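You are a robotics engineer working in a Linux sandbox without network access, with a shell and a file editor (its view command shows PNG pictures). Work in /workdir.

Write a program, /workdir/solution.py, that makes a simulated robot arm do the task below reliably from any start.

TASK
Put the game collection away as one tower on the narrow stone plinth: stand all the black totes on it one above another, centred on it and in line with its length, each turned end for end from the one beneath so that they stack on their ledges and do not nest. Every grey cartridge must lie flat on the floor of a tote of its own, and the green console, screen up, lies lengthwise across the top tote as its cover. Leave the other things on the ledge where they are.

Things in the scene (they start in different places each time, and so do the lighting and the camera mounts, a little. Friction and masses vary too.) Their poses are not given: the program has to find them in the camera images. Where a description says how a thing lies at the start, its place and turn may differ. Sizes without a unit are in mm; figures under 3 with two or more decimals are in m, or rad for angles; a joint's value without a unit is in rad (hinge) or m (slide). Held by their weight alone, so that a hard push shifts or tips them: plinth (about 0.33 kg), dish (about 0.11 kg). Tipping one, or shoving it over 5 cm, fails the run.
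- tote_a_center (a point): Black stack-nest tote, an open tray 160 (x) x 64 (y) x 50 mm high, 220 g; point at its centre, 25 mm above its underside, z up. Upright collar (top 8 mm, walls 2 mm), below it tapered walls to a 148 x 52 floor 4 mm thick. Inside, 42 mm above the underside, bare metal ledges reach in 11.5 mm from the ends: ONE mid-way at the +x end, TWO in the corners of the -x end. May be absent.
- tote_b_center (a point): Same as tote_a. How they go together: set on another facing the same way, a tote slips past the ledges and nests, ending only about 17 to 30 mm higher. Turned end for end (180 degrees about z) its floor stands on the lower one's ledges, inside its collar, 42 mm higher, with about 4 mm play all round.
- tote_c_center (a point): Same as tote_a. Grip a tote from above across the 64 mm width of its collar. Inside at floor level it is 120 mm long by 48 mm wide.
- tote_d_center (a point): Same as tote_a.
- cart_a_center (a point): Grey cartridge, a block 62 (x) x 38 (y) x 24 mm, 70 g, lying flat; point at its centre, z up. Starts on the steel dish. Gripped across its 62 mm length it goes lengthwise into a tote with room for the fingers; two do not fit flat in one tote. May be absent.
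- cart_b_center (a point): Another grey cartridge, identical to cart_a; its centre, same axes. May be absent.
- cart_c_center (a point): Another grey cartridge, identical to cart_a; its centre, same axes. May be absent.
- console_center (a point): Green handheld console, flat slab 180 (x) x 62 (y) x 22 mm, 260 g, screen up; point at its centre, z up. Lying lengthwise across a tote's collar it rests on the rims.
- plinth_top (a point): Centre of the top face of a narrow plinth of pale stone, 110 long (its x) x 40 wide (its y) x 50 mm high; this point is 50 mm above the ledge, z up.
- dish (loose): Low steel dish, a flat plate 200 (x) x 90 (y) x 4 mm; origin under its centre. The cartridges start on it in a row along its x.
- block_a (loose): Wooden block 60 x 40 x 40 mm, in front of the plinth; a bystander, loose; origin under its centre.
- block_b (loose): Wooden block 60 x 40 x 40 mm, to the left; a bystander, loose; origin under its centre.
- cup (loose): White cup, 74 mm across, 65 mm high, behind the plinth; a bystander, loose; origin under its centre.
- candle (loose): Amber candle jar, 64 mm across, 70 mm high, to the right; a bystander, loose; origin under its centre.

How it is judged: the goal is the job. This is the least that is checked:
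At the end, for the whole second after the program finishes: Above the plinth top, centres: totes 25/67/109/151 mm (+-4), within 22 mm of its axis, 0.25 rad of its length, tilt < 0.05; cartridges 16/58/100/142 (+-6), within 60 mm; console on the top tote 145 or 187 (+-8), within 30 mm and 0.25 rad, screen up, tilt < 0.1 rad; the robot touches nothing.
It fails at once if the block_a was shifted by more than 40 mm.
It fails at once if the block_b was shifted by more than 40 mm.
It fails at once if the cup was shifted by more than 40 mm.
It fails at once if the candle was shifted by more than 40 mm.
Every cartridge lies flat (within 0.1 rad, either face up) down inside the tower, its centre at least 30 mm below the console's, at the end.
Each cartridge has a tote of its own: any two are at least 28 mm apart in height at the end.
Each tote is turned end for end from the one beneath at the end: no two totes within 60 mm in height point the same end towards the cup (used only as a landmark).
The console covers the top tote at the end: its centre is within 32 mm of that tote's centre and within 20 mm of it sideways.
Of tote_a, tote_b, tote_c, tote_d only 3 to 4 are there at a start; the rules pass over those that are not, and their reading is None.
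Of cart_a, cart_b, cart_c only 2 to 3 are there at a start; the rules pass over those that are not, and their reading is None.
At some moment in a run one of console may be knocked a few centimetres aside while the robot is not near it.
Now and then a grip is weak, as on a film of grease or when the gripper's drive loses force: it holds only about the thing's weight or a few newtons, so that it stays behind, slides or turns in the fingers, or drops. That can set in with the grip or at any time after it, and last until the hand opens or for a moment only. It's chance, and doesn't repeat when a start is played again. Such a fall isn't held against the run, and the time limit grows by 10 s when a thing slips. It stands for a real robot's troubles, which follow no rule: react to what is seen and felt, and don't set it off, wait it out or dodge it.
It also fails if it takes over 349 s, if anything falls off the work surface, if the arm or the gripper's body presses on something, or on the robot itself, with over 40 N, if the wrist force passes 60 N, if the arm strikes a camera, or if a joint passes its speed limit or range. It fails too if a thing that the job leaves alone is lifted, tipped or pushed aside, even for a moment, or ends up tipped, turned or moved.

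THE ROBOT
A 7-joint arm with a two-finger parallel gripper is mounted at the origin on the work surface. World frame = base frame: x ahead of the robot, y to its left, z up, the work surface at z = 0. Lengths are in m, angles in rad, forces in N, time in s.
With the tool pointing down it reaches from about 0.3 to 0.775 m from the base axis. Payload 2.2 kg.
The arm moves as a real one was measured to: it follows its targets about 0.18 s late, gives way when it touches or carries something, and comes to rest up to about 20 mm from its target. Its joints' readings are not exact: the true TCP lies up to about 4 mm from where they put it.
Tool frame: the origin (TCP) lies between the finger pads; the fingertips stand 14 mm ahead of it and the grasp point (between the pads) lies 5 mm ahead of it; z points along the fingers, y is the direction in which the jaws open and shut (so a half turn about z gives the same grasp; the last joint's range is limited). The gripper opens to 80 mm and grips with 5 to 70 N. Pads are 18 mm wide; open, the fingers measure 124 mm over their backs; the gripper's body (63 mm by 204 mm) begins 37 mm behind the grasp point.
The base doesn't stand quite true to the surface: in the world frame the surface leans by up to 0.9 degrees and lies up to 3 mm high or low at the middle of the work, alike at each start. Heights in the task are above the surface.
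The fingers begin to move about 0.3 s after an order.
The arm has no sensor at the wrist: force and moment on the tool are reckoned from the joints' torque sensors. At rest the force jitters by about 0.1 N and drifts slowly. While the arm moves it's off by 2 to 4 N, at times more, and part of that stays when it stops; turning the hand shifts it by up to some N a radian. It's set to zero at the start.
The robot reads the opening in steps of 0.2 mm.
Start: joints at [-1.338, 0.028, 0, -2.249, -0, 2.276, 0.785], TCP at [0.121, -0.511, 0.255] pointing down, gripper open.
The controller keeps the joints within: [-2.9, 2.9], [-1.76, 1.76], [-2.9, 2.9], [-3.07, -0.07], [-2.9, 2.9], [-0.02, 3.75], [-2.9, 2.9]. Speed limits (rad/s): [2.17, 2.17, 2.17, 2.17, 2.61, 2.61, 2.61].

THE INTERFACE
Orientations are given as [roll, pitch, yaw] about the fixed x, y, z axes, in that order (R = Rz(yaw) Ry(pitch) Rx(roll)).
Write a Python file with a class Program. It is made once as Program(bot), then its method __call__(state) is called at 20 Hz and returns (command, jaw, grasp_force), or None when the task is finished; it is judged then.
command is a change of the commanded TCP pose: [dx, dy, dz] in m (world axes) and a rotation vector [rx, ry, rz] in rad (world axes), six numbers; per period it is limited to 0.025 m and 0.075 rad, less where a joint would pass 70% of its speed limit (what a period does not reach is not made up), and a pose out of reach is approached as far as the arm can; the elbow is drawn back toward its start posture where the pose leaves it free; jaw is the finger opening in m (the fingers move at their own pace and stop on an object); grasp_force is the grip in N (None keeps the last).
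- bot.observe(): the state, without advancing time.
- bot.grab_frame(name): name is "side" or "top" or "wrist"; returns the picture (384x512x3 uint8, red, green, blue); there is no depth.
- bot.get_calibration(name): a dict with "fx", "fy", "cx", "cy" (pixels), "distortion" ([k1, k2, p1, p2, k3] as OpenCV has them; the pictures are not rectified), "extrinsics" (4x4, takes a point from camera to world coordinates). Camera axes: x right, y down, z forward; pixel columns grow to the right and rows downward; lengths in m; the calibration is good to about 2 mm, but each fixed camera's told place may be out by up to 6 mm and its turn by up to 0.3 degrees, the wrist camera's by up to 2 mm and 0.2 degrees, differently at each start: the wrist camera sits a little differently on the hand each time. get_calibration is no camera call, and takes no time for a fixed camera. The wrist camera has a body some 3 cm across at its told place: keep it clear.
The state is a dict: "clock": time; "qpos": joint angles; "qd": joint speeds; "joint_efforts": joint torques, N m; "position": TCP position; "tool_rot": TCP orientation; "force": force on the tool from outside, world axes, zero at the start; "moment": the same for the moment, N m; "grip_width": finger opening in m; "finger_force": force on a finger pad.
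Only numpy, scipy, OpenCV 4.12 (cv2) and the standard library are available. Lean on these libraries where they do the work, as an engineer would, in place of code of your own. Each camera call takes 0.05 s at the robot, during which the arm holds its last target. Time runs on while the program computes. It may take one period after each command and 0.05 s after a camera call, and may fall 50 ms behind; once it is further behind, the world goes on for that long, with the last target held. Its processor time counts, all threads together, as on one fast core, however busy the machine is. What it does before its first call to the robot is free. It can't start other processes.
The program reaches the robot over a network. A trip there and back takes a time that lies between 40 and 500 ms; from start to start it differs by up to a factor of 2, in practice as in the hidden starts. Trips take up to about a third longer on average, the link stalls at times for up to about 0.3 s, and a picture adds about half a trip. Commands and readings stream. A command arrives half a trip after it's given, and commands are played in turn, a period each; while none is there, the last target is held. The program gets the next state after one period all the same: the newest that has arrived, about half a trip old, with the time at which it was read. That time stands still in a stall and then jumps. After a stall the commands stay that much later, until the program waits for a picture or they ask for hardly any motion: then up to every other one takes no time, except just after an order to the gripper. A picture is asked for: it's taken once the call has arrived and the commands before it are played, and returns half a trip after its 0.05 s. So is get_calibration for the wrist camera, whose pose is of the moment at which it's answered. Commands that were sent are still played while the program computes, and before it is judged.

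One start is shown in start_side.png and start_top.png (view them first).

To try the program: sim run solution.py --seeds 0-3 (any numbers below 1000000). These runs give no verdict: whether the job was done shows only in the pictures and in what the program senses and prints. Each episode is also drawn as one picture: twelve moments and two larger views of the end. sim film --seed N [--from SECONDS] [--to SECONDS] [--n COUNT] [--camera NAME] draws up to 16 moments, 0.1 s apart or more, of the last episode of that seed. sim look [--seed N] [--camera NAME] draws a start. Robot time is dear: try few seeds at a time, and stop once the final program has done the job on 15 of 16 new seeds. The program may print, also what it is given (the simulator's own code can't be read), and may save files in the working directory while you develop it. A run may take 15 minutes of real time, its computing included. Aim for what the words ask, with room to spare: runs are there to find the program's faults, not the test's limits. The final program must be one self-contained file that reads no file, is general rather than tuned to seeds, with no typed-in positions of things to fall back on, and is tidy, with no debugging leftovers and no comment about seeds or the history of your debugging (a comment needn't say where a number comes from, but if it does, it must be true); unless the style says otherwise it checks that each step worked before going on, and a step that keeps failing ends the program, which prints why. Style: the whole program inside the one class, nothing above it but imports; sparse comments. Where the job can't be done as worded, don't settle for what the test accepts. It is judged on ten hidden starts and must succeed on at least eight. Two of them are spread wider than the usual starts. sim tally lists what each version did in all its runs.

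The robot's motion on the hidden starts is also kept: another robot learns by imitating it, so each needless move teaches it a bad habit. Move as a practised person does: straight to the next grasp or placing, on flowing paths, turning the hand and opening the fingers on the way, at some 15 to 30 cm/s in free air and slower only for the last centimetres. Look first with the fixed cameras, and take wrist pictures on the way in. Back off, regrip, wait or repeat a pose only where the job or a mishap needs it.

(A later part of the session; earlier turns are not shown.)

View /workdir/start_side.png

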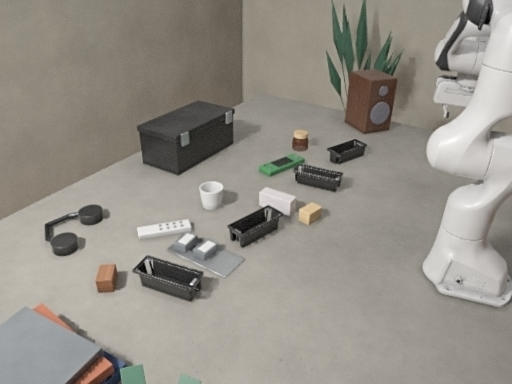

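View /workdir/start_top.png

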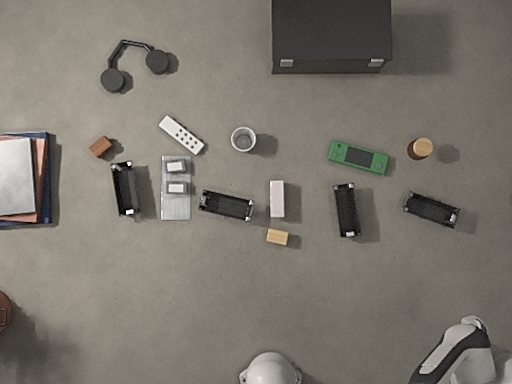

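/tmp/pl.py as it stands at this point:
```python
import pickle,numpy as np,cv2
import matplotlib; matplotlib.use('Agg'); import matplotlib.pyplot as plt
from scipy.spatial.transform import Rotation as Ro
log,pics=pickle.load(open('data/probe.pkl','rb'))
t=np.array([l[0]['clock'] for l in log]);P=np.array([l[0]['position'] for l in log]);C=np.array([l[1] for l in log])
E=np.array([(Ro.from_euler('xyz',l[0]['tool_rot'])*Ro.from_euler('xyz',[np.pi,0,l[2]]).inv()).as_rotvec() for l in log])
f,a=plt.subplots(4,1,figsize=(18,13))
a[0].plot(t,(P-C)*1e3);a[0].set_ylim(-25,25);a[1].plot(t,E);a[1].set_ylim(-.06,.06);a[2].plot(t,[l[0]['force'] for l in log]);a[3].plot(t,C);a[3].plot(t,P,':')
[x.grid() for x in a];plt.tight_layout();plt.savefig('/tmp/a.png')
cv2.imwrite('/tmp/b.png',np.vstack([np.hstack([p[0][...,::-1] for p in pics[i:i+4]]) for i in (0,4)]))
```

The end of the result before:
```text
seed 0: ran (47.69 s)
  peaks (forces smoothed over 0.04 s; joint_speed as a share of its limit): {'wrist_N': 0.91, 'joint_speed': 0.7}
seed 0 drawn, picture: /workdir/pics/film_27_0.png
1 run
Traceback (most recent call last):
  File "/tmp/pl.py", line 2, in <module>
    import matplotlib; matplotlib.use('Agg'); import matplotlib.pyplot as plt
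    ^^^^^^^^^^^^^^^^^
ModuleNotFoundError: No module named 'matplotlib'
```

```bash
cd /workdir; mkdir -p dev; cat > dev/plot.py <<'E'
import numpy as np,cv2
def plot(t,panels,fn,W=1800,H=300):
    out=[]
    for name,Y,lim in panels:
        Y=np.array(Y).reshape(len(t),-1); im=np.full((H,W,3),255,np.uint8)
        lo,hi=lim or (Y.min(),Y.max()+1e-9)
        X=(np.array(t)-t[0])/(t[-1]-t[0])*(W-60)+55
        for v in np.linspace(lo,hi,11):
            y=int(H-5-(v-lo)/(hi-lo)*(H-10)); cv2.line(im,(55,y),(W,y),(220,220,220)); cv2.putText(im,'%.3g'%round(v,6),(0,y+4),0,.4,(0,0,0))
        step=max(1,int((t[-1]-t[0])/25))
        for s in range(int(t[0])+1,int(t[-1])+1,step):
            x=int((s-t[0])/(t[-1]-t[0])*(W-60)+55); cv2.line(im,(x,0),(x,H),(220,220,220)); cv2.putText(im,str(s),(x,H-8),0,.4,(0,0,0))
        for k in range(Y.shape[1]):
            y=np.clip(H-5-(Y[:,k]-lo)/(hi-lo)*(H-10),0,H)
            cv2.polylines(im,[np.c_[X,y].astype(np.int32)],0,[(0,0,255),(0,160,0),(255,0,0),(150,150,255),(120,220,120),(255,180,120),(0,0,0)][k%7],1,cv2.LINE_AA)
        cv2.putText(im,name,(70,18),0,.6,(0,0,0)); out.append(im)
    cv2.imwrite(fn,np.vstack(out))
E
cat > dev/pl.py <<'E'
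import pickle,numpy as np,cv2
from plot import plot
from scipy.spatial.transform import Rotation as Ro
log,pics=pickle.load(open('data/probe.pkl','rb'))
t=np.array([l[0]['clock'] for l in log]);P=np.array([l[0]['position'] for l in log]);C=np.array([l[1] for l in log])
E=np.array([(Ro.from_euler('xyz',l[0]['tool_rot'])*Ro.from_euler('xyz',[np.pi,0,l[2]]).inv()).as_rotvec() for l in log])
plot(t,[('err',(P-C)*1e3,(-20,20)),('rot',E,(-.05,.05)),('F',[l[0]['force'] for l in log],(-5,5)),('pos',np.c_[P,C],None)],'/tmp/a.png')
cv2.imwrite('/tmp/b.png',np.vstack([np.hstack([p[0][...,::-1] for p in pics[i:i+4]]) for i in (0,4)]))
np.set_printoptions(precision=4,suppress=True)
for im,c,a,b in pics:
    T=np.eye(4);T[:3,:3]=Ro.from_euler('xyz',b['tool_rot']).as_matrix();T[:3,3]=b['position']
    X=np.linalg.inv(T)@c['extrinsics'];print(X[:3,3],Ro.from_matrix(X[:3,:3]).as_rotvec(),a['clock'],b['clock'],b['position']-a['position'],b['qpos'])
E
python3 dev/pl.py
```

View /tmp/a.png

View /tmp/b.png

View /workdir/pics/film_27_0.png

```text
[ 0.0726 -0.0093 -0.0779] [-0.2678 -0.2698  1.5541] 3.1333 3.4083 [-0.0002 -0.0002 -0.0001] [-0.9513  0.1455  0.1537 -2.3629 -0.0419  2.4986 -0.435 ]
[ 0.0726 -0.0093 -0.078 ] [-0.2676 -0.2697  1.5542] 5.7417 6.05 [-0.0001 -0.0002 -0.    ] [-0.8674  0.2895  0.0675 -2.3623 -0.0418  2.6408 -0.4363]
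[ 0.0726 -0.0092 -0.078 ] [-0.2673 -0.2696  1.5545] 9.3833 9.7167 [-0.  0. -0.] [-0.3059  0.2848 -0.0623 -2.2312  0.0166  2.5277  1.6392]
[ 0.0726 -0.0093 -0.078 ] [-0.2673 -0.2695  1.5544] 13.075 13.3667 [-0.     -0.0001 -0.    ] [-0.1051  0.0485  0.1053 -2.5486 -0.0043  2.5797  1.1638]
[ 0.0726 -0.0092 -0.078 ] [-0.2673 -0.2696  1.5544] 32.2083 32.5083 [ 0.     -0.0001 -0.    ] [ 0.0163  0.153  -0.0104 -2.5738 -0.0043  2.717   1.1632]
[ 0.0726 -0.0092 -0.078 ] [-0.2673 -0.2697  1.5543] 39.0583 39.35 [ 0. -0. -0.] [ 0.3587  0.0416  0.0873 -2.5406 -0.0043  2.5737 -0.94  ]
[ 0.0726 -0.0092 -0.078 ] [-0.267  -0.2702  1.5546] 43.1917 43.4833 [-0.0001  0.0004 -0.0001] [ 0.6249  0.589  -0.0917 -1.7342  0.076   2.3315  1.0717]
[ 0.0726 -0.0092 -0.078 ] [-0.2672 -0.2697  1.5544] 45.825 46.1583 [-0.      0.     -0.0001] [ 0.587   0.5316 -0.0504 -1.6955  0.0403  2.2373  1.0937]
```

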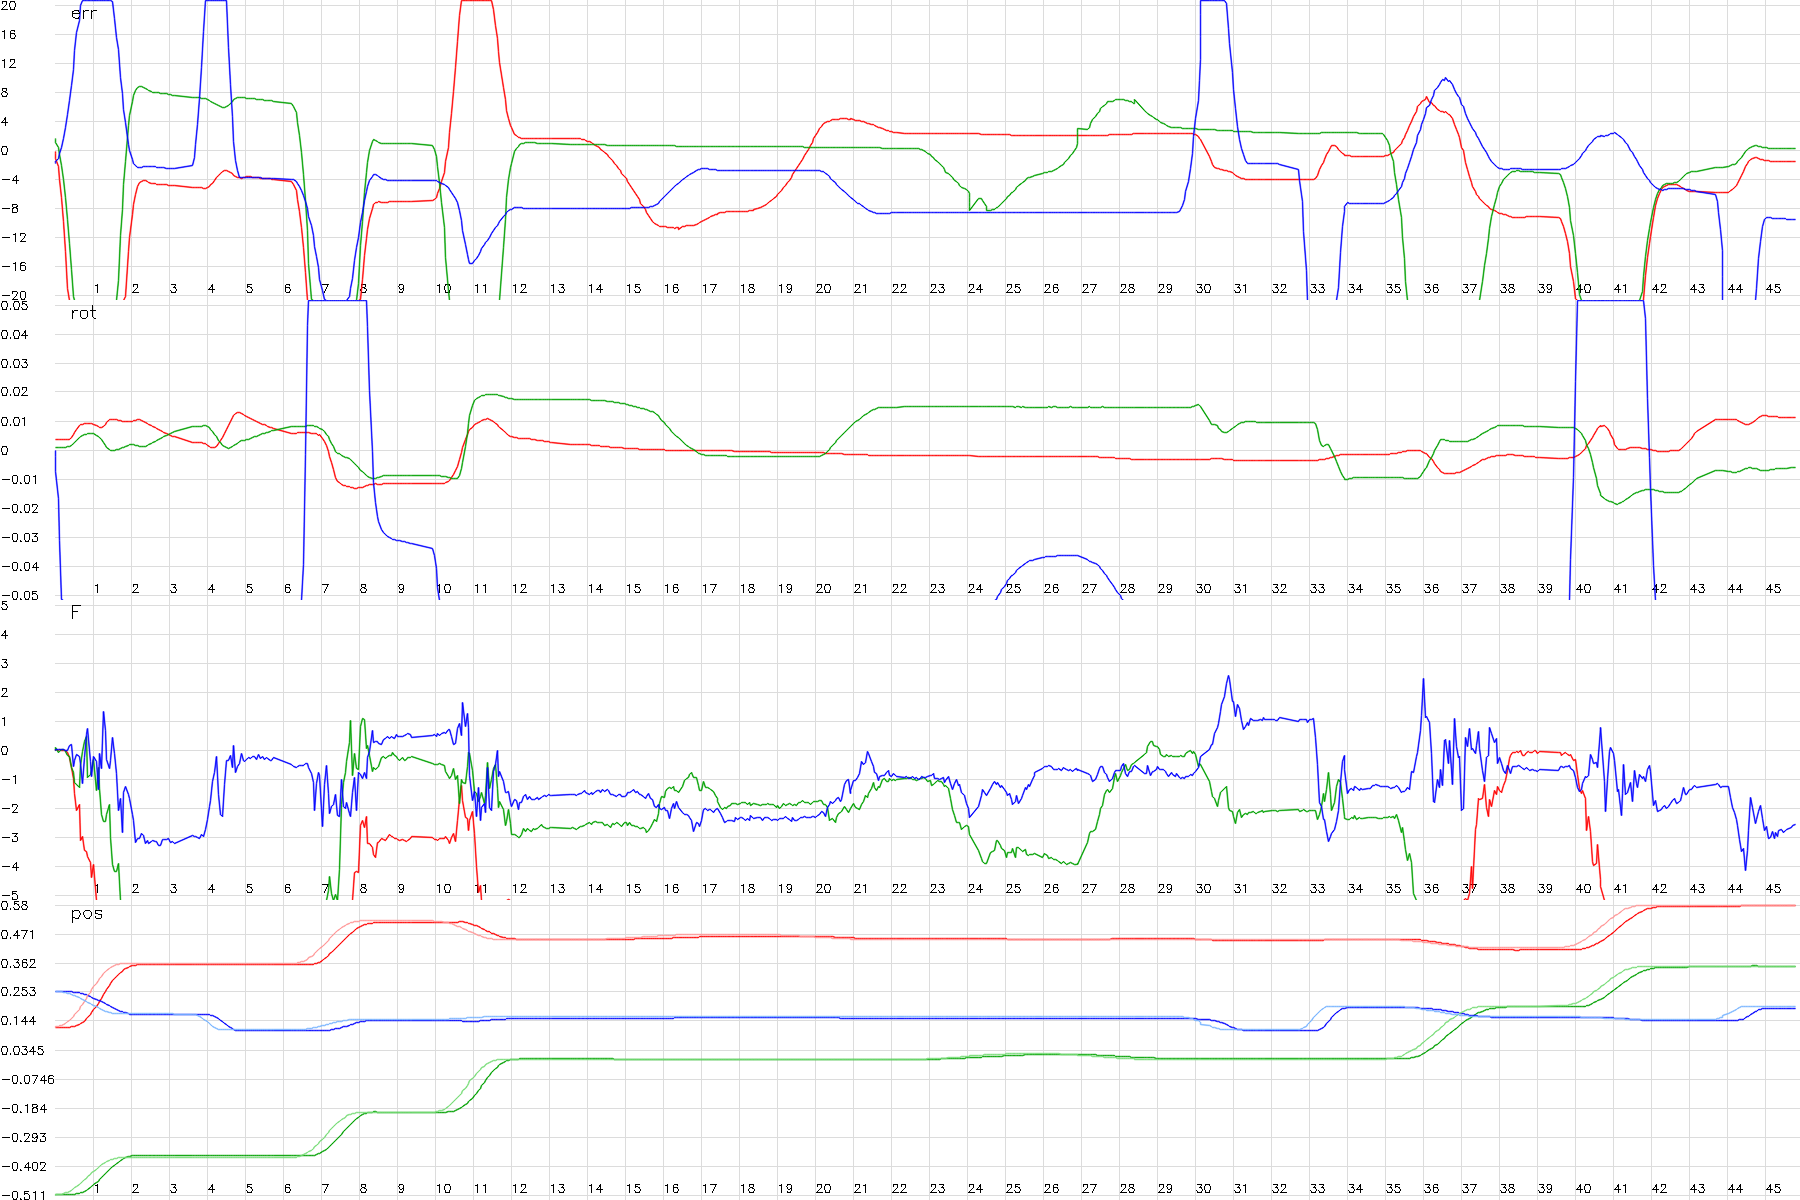

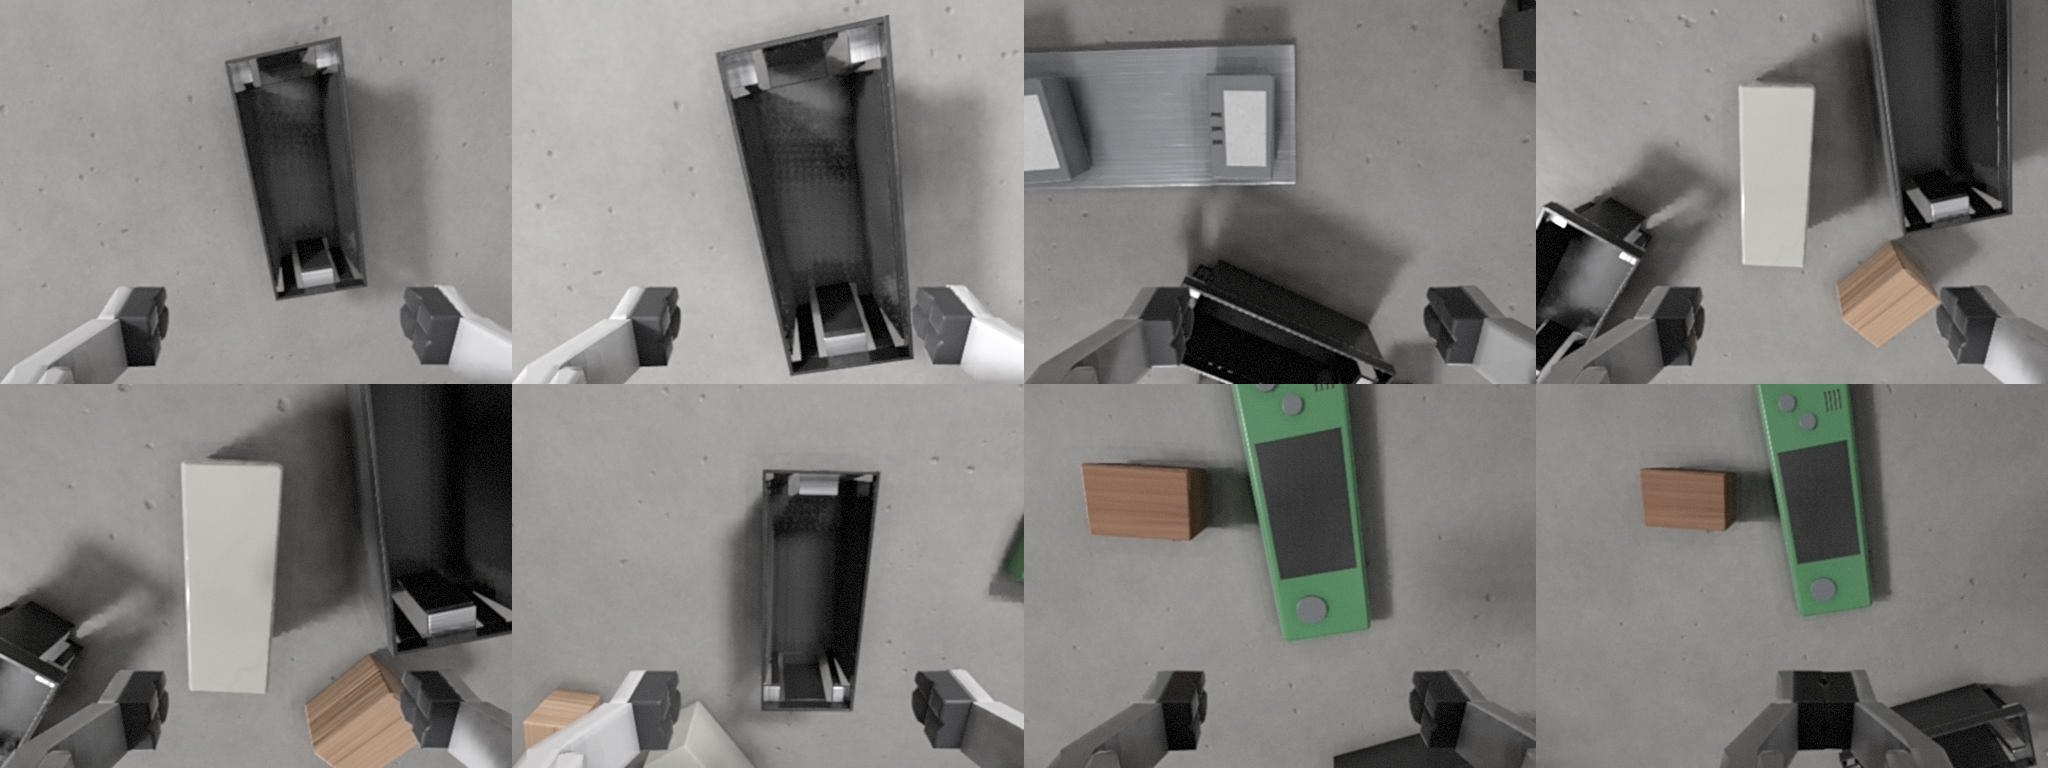

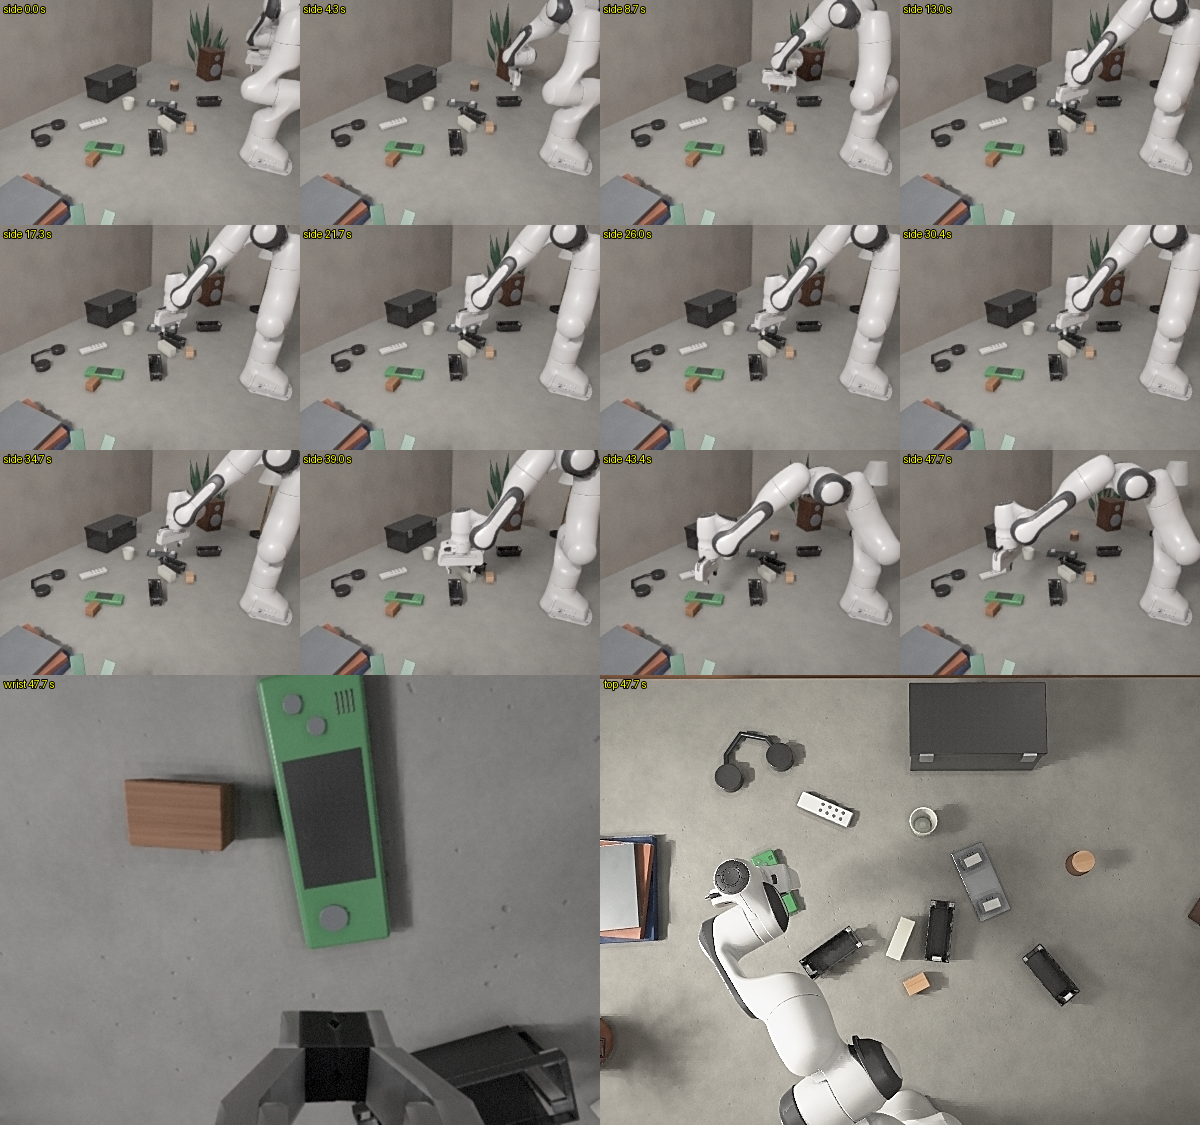

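```bash
cd /workdir; cat > probe2.py <<'E'
import numpy as np, pickle, time
class Program:
    def __init__(s, bot):
        s.bot=bot; s.g=s.run(); s.log=[]; s.pics=[]; s.jaw=.08
    def __call__(s, st):
        s.st=st
        c=next(s.g,None)
        if c is None:
            pickle.dump((s.log,s.trip),open('data/probe2.pkl','wb')); return None
        s.p=s.p+c[:3]; s.yaw+=c[5]
        s.log.append((st,c))
        return c,s.jaw,30
    def go(s,p,yaw,T,hold=.8):
        n=int(T*20); u=np.linspace(0,1,n+1); w=np.diff(10*u**3-15*u**4+6*u**5)
        d=np.r_[np.array(p)-s.p,0,0,yaw-s.yaw]
        for k in w: yield d*k
        for k in range(int(hold*20)): yield np.zeros(6)
    def run(s):
        s.trip=[]
        for k in range(4):
            s.bot.grab_frame('top'); s.trip.append(s.bot.observe()['clock'])
        print(np.diff(s.trip))
        s.p=np.array([.121,-.511,.255]); s.yaw=-1.338
        rng=np.random.default_rng(0)
        for p,y in (([.36,-.37,.2],0.2),([.62,-.1,.16],-1.),([.42,.05,.28],0.),([.4,.35,.17],1.6),([.55,0,.2],.3)):
            yield from s.go(p,y,2.6)
            for k in range(3):
                d=rng.normal(size=3)*[.015,.015,.0]+[0,0,[-.04,.03,0][k]]
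                yield from s.go(s.p+d,s.yaw+rng.normal()*.1,1.4,.6)
            for ax in (3,4):
                d=np.zeros(6);d[ax]=.008
                for k in range(10): yield d
                for k in range(6): yield d*0
                for k in range(10): yield -d
                for k in range(6): yield d*0
E
sim run probe2.py --seeds 1
cat > dev/kin.py <<'E'
import numpy as np
from scipy.spatial.transform import Rotation as Ro
A=[0,0,0,.0825,-.0825,0,.088];D=[.333,0,.316,0,.384,0,0];AL=np.array([0,-1,1,1,-1,1,1])*np.pi/2
def fk(q):
    T=np.eye(4);Z=[];O=[]
    for a,d,al,t in zip(A,D,AL,q):
        c,s,ca,sa=np.cos(t),np.sin(t),np.cos(al),np.sin(al)
        T=T@np.array([[c,-s,0,a],[s*ca,c*ca,-sa,-d*sa],[s*sa,c*sa,ca,d*ca],[0,0,0,1]]);Z.append(T[:3,2]);O.append(T[:3,3])
    h=.5**.5
    T=T@np.array([[h,h,0,0],[-h,h,0,0],[0,0,1,.2104],[0,0,0,1]])
    Z=np.array(Z);O=np.array(O)
    return T,np.r_[np.cross(Z,T[:3,3]-O).T,Z.T]
E
cat > dev/id.py <<'E'
import pickle,numpy as np
from kin import *;from plot import plot
np.set_printoptions(precision=4,suppress=True,linewidth=160)
log,trip=pickle.load(open('data/probe2.pkl','rb'))
for i in (0,200,600):
    s=log[i][0];T,J=fk(s['qpos']);print(T[:3,3]-s['position'],Ro.from_matrix(T[:3,:3]).as_euler('xyz')-s['tool_rot'])
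t=np.array([l[0]['clock'] for l in log]);Q=np.array([l[0]['qpos'] for l in log])
q0=np.array([-1.338,.028,0,-2.249,0,2.276,.785])
def cmd(k):
    q=q0.copy();T,J=fk(q);p=T[:3,3].copy();R=Ro.from_matrix(T[:3,:3]);out=[]
    for s,c in log:
        p=p+c[:3];R=Ro.from_rotvec(c[3:])*R
        for it in range(2):
            T,J=fk(q);e=np.r_[p-T[:3,3],(R*Ro.from_matrix(T[:3,:3]).inv()).as_rotvec()]
            Ji=np.linalg.pinv(J);q=q+Ji@e+(it==0)*k*(np.eye(7)-Ji@J)@(q0-q)
        out.append(q)
    return np.array(out)
tc=t[0]+np.arange(len(t))*.05
C=cmd(.02)
plot(t,[('age',t-tc,None),('q3',np.c_[Q[:,2],C[:,2],cmd(.0)[:,2]],None),('q3e',np.c_[cmd(.05)[:,2],cmd(.01)[:,2],Q[:,2]],None),('q5',np.c_[Q[:,4],C[:,4]],None)],'/tmp/a.png')
E
python3 dev/id.py
```

View /tmp/a.png

```text
seed 1: ran (66.01 s)
  peaks (forces smoothed over 0.04 s; joint_speed as a share of its limit): {'wrist_N': 0.76, 'joint_speed': 0.55}
  printed:
    [0.4083 0.3834 0.4   ]
seed 1 drawn, picture: /workdir/pics/film_28_1.png
1 run
[-0.      0.     -0.0048] [ 0. -0.  0.]
[-0.      0.0001 -0.0048] [ 0. -0.  0.]
[-0.     -0.     -0.0048] [0. 0. 0.]
```

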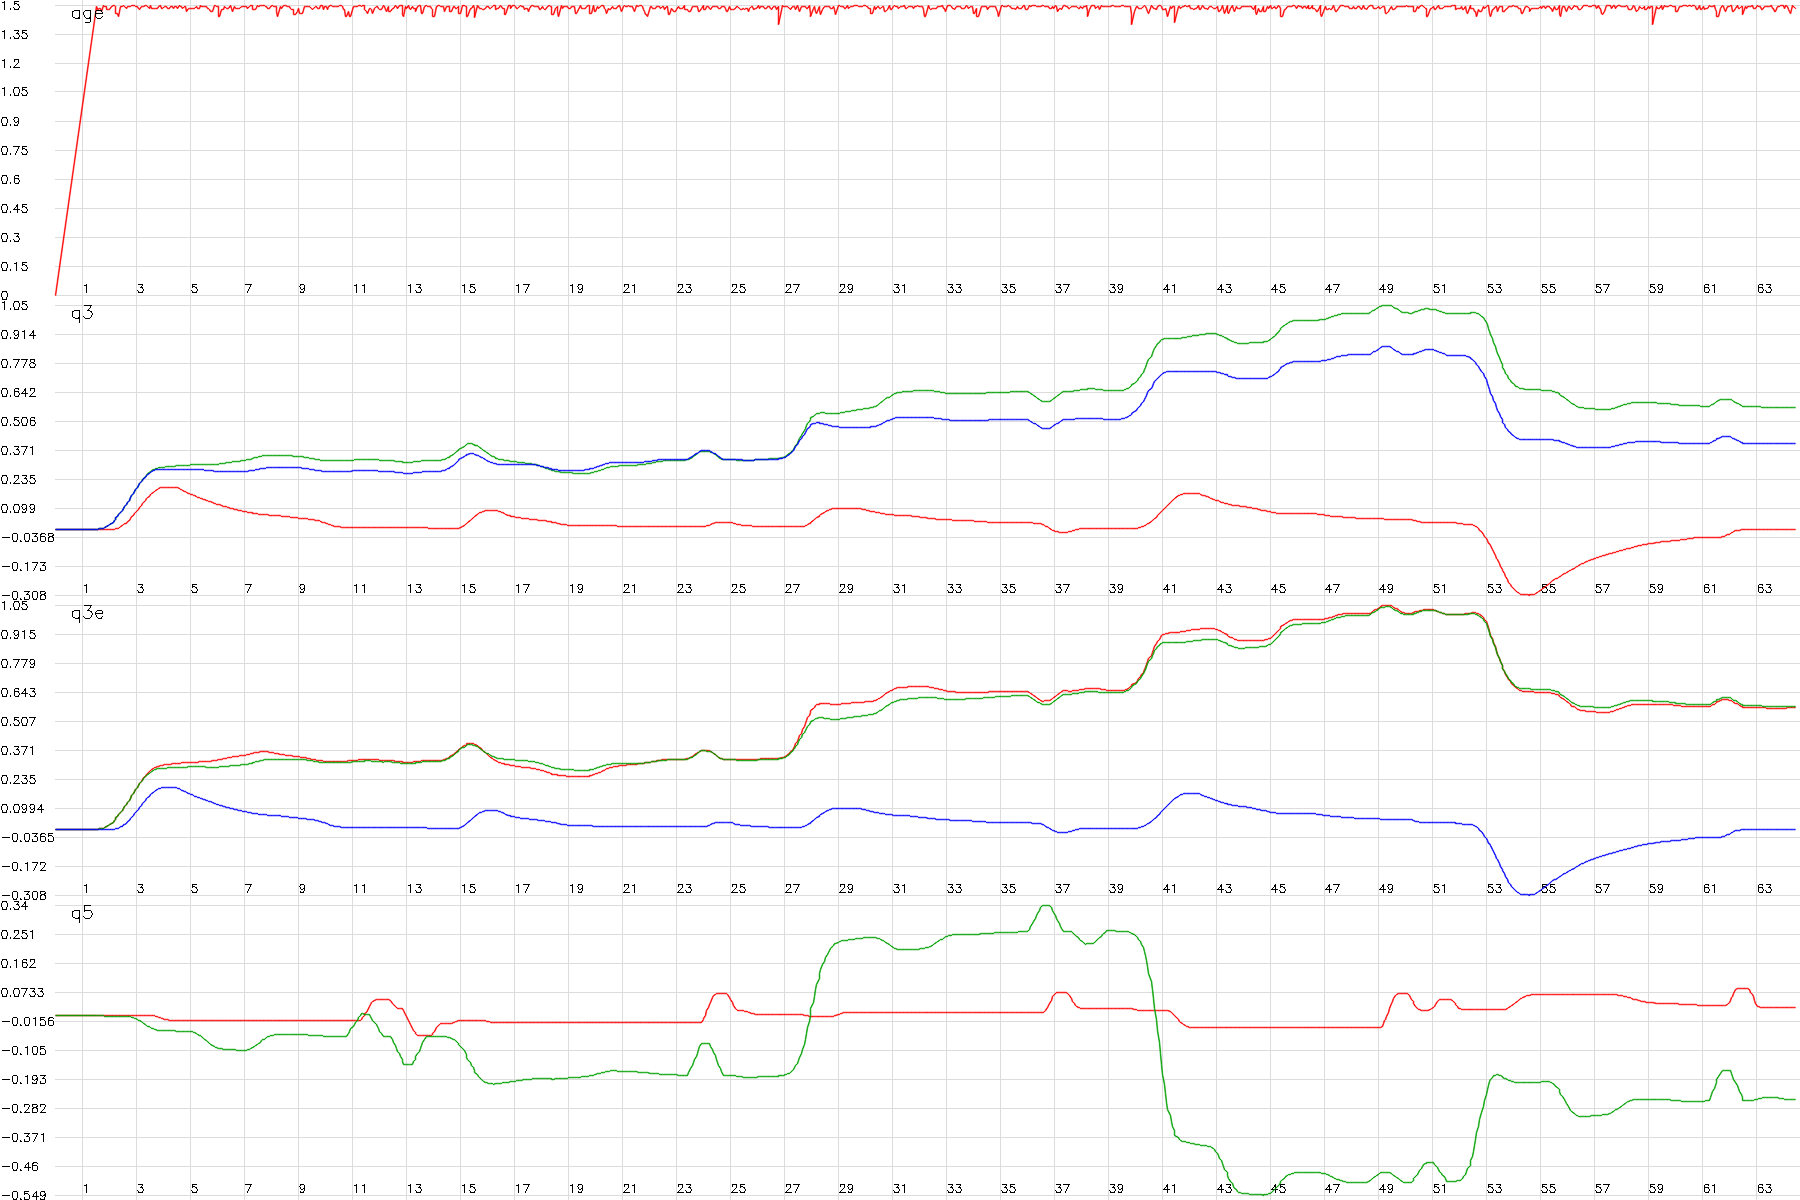

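```bash
cd /workdir; sed -i 's/\.2104/.2056/' dev/kin.py; cat > dev/id.py <<'E'
import pickle,numpy as np
from kin import *;from plot import plot
np.set_printoptions(precision=4,suppress=True,linewidth=160)
log,trip=pickle.load(open('data/probe2.pkl','rb'))
t=np.array([l[0]['clock'] for l in log]);Q=np.array([l[0]['qpos'] for l in log]);QD=np.array([l[0]['qd'] for l in log])
q0=np.array([-1.338,.028,0,-2.249,0,2.276,.785])
def cmd(k,mode):
    q=q0.copy();T,J=fk(q);p=T[:3,3].copy();R=Ro.from_matrix(T[:3,:3]);out=[]
    for s,c in log:
        p=p+c[:3];R=Ro.from_rotvec(c[3:])*R
        for it in range(2):
            T,J=fk(q);e=np.r_[p-T[:3,3],(R*Ro.from_matrix(T[:3,:3]).inv()).as_rotvec()]
            Ji=np.linalg.pinv(J);N=np.eye(7)-Ji@J
            q=q+Ji@e+(it==0)*k*N[:,2]*-q[2]/(N[2,2] if mode else 1)
        out.append(q)
    return np.array(out)
tc=trip[-1]+np.arange(len(t))*.05
if __name__=='__main__':
  for mode,ks in ((0,(.03,.04,.05,.06,.08)),(1,(.01,.015,.02,.025,.03))):
    for k in ks:
        C=cmd(k,mode);print(mode,k,np.std(np.interp(t-.45,tc,C[:,2])-Q[:,2]))
  C=cmd(.05,0)
  Ci=np.array([np.interp(t-.45,tc,C[:,j]) for j in range(7)]).T
  plot(t[30:],[(f'q{j+1}',np.c_[Ci[:,j]-Q[:,j],QD[:,j]*.1][30:],(-.05,.05)) for j in range(7)],'/tmp/a.png',H=200)
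E
python3 dev/id.py
```

View /tmp/a.png

```text
0 0.03 0.011856076839613901
0 0.04 0.013285157122626725
0 0.05 0.023969250762989835
0 0.06 0.03258362987462055
0 0.08 0.044583044907490536
1 0.01 0.030363976344521357
1 0.015 0.009285521486430127
1 0.02 0.01620944184745156
1 0.025 0.02687123262504458
1 0.03 0.03509270011004918
```

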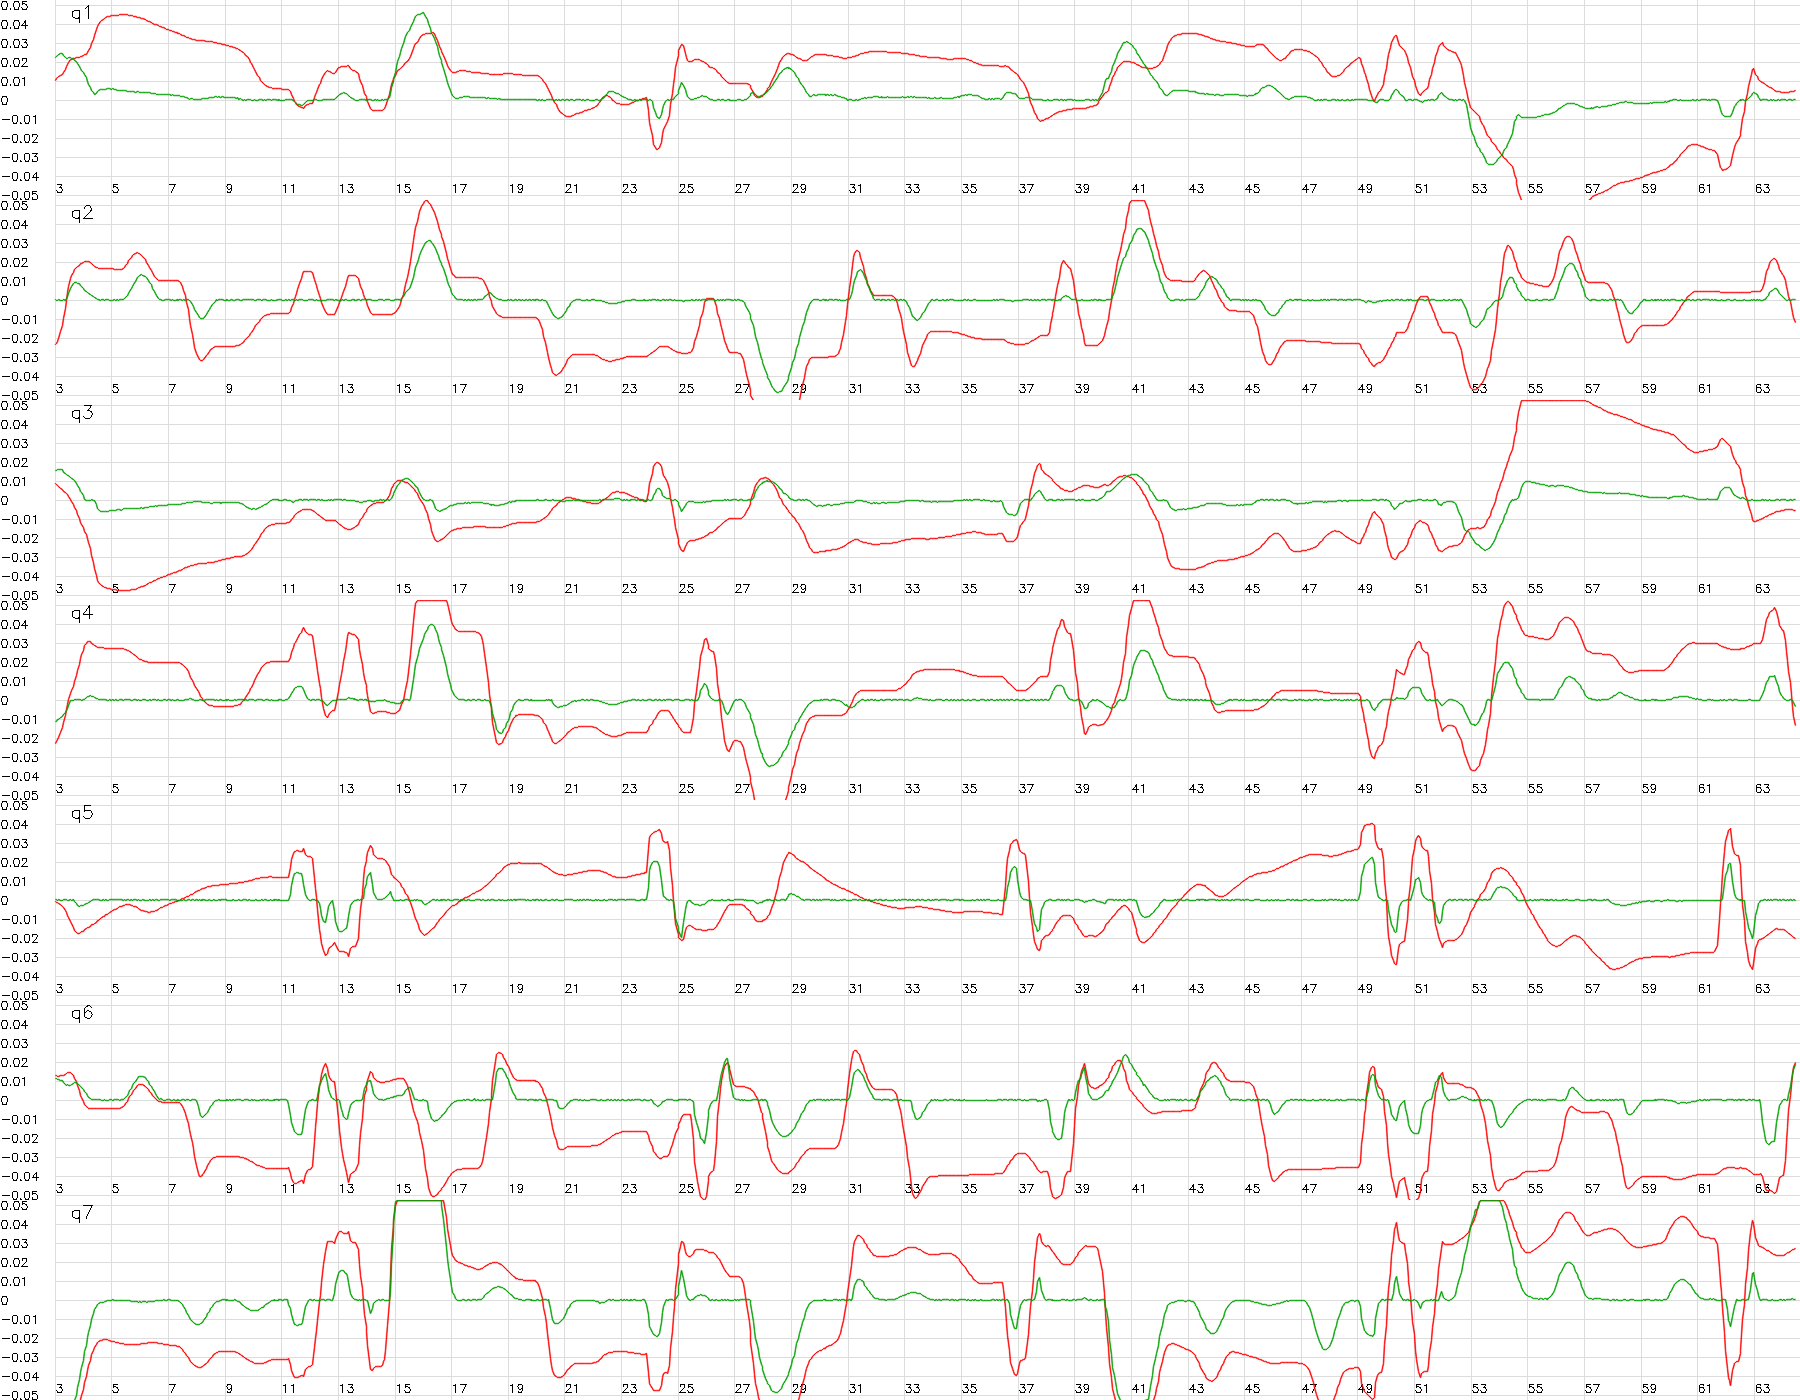

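```bash
cd /workdir; which gcc cc; cat > dev/fit.py <<'E'
from id import *
from scipy.optimize import least_squares
keep=np.r_[False,np.diff(t)>0]; keep[:3]=False
ts=np.arange(tc[0]+.1,t[-1],.025)
Qs=np.array([np.interp(ts,t[keep],Q[keep,j]) for j in range(7)]).T
Js=np.array([fk(q)[1] for q in Qs]);A=np.einsum('nij,nik->njk',Js[:,:3],Js[:,:3]);B=np.einsum('nij,nik->njk',Js[:,3:],Js[:,3:])
ks=[.013,.015,.017,.019];Cs=np.array([cmd(k,1) for k in ks])
from scipy.interpolate import interp1d
names='Kq7 Dq7 F7 b7 Kr Dx Dr m delay k'
x0=np.r_[40,30,50,25,35,25,10, 4,6,5,5,3,2,1, 1,1.5,1,1.5,1,1,.5, np.zeros(7),15,37,2,3,.3,1.6]
def sim(X):
    n=len(X);dt=.025
    C=np.array([interp1d(tc,interp1d(ks,Cs,axis=0,kind=2,fill_value='extrapolate')(x[33]/100),axis=0,bounds_error=False,fill_value=(q0,Cs[1,-1]))(ts-x[32]) for x in X])
    q=np.tile(Qs[0],(n,1));v=q*0;f=q*0;out=[];I=np.eye(7)
    for i in range(len(ts)):
        K=X[:,:7,None]*I+400*A[i]+X[:,28,None,None]*B[i]
        D=X[:,7:14,None]*I+X[:,29,None,None]*A[i]+X[:,30,None,None]*B[i]
        M=X[:,31,None,None]*A[i]+.1*I
        H=M/dt+D+K*dt
        r=np.einsum('njk,nk->nj',K,C[:,i]-q)+X[:,21:28]+np.einsum('njk,nk->nj',M,v)/dt
        v=v.copy()
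        for it in range(4):
            for j in range(7):
                u=r[:,j]-(H[:,j]*v).sum(1)+H[:,j,j]*v[:,j]
                v[:,j]=(u-np.clip(u,-X[:,14+j],X[:,14+j]))/H[:,j,j]
        q=q+v*dt;out.append(q)
    return np.array(out).transpose(1,0,2)
def res(X):
    e=sim(X)-Qs
    c=np.einsum('tij,ntj->nti',Js,e)*[1,1,1,.15,.15,.15]
    return np.concatenate([c,e*.05],2)[:,::2].reshape(len(X),-1)*1e3
def jac(x):
    h=np.maximum(abs(x)*.01,.005);r=res(np.vstack([x,x+np.diag(h)]));return ((r[1:]-r[0])/h[:,None]).T
lo=np.r_[np.zeros(21),-np.ones(7)*3,np.zeros(6)]
print(res(x0[None]).std())
r=least_squares(lambda x:res(x[None])[0],x0,jac,bounds=(lo,np.inf),x_scale=np.maximum(abs(x0),.5),max_nfev=25,loss='soft_l1')
x=r.x;print(x[:28].reshape(4,7),x[28:],r.fun.std());np.save('/tmp/x.npy',x)
e=sim(x[None])[0]-Qs;c=np.einsum('tij,tj->ti',Js,e)
plot(ts,[('p',c[:,:3]*1e3,(-5,5)),('r',c[:,3:],(-.02,.02)),('q',e,(-.02,.02))],'/tmp/a.png')
E
time python3 dev/fit.py
```

View /tmp/a.png

```text
2.9289374593934316
[[ 66.6074  50.9519 134.4022  25.4085  53.3268  46.8072  11.5254]
 [  8.6373  11.0548   8.4893   6.3753   4.7115   4.2258   1.4119]
 [  0.7832   1.3169   1.593    1.1515   1.2503   1.0275   0.4903]
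 [  0.1667   1.6839  -0.1459  -1.2185  -0.1132   0.4453   0.0427]] [11.4992 24.8357  1.1591  5.1329  0.4162  1.7933] 0.552587237008916
which: no gcc in (/usr/local/sbin:/usr/local/bin:/usr/sbin:/usr/bin:/sbin:/bin)
which: no cc in (/usr/local/sbin:/usr/local/bin:/usr/sbin:/usr/bin:/sbin:/bin)

real	0m36.868s
user	0m59.140s
sys	0m0.211s
```

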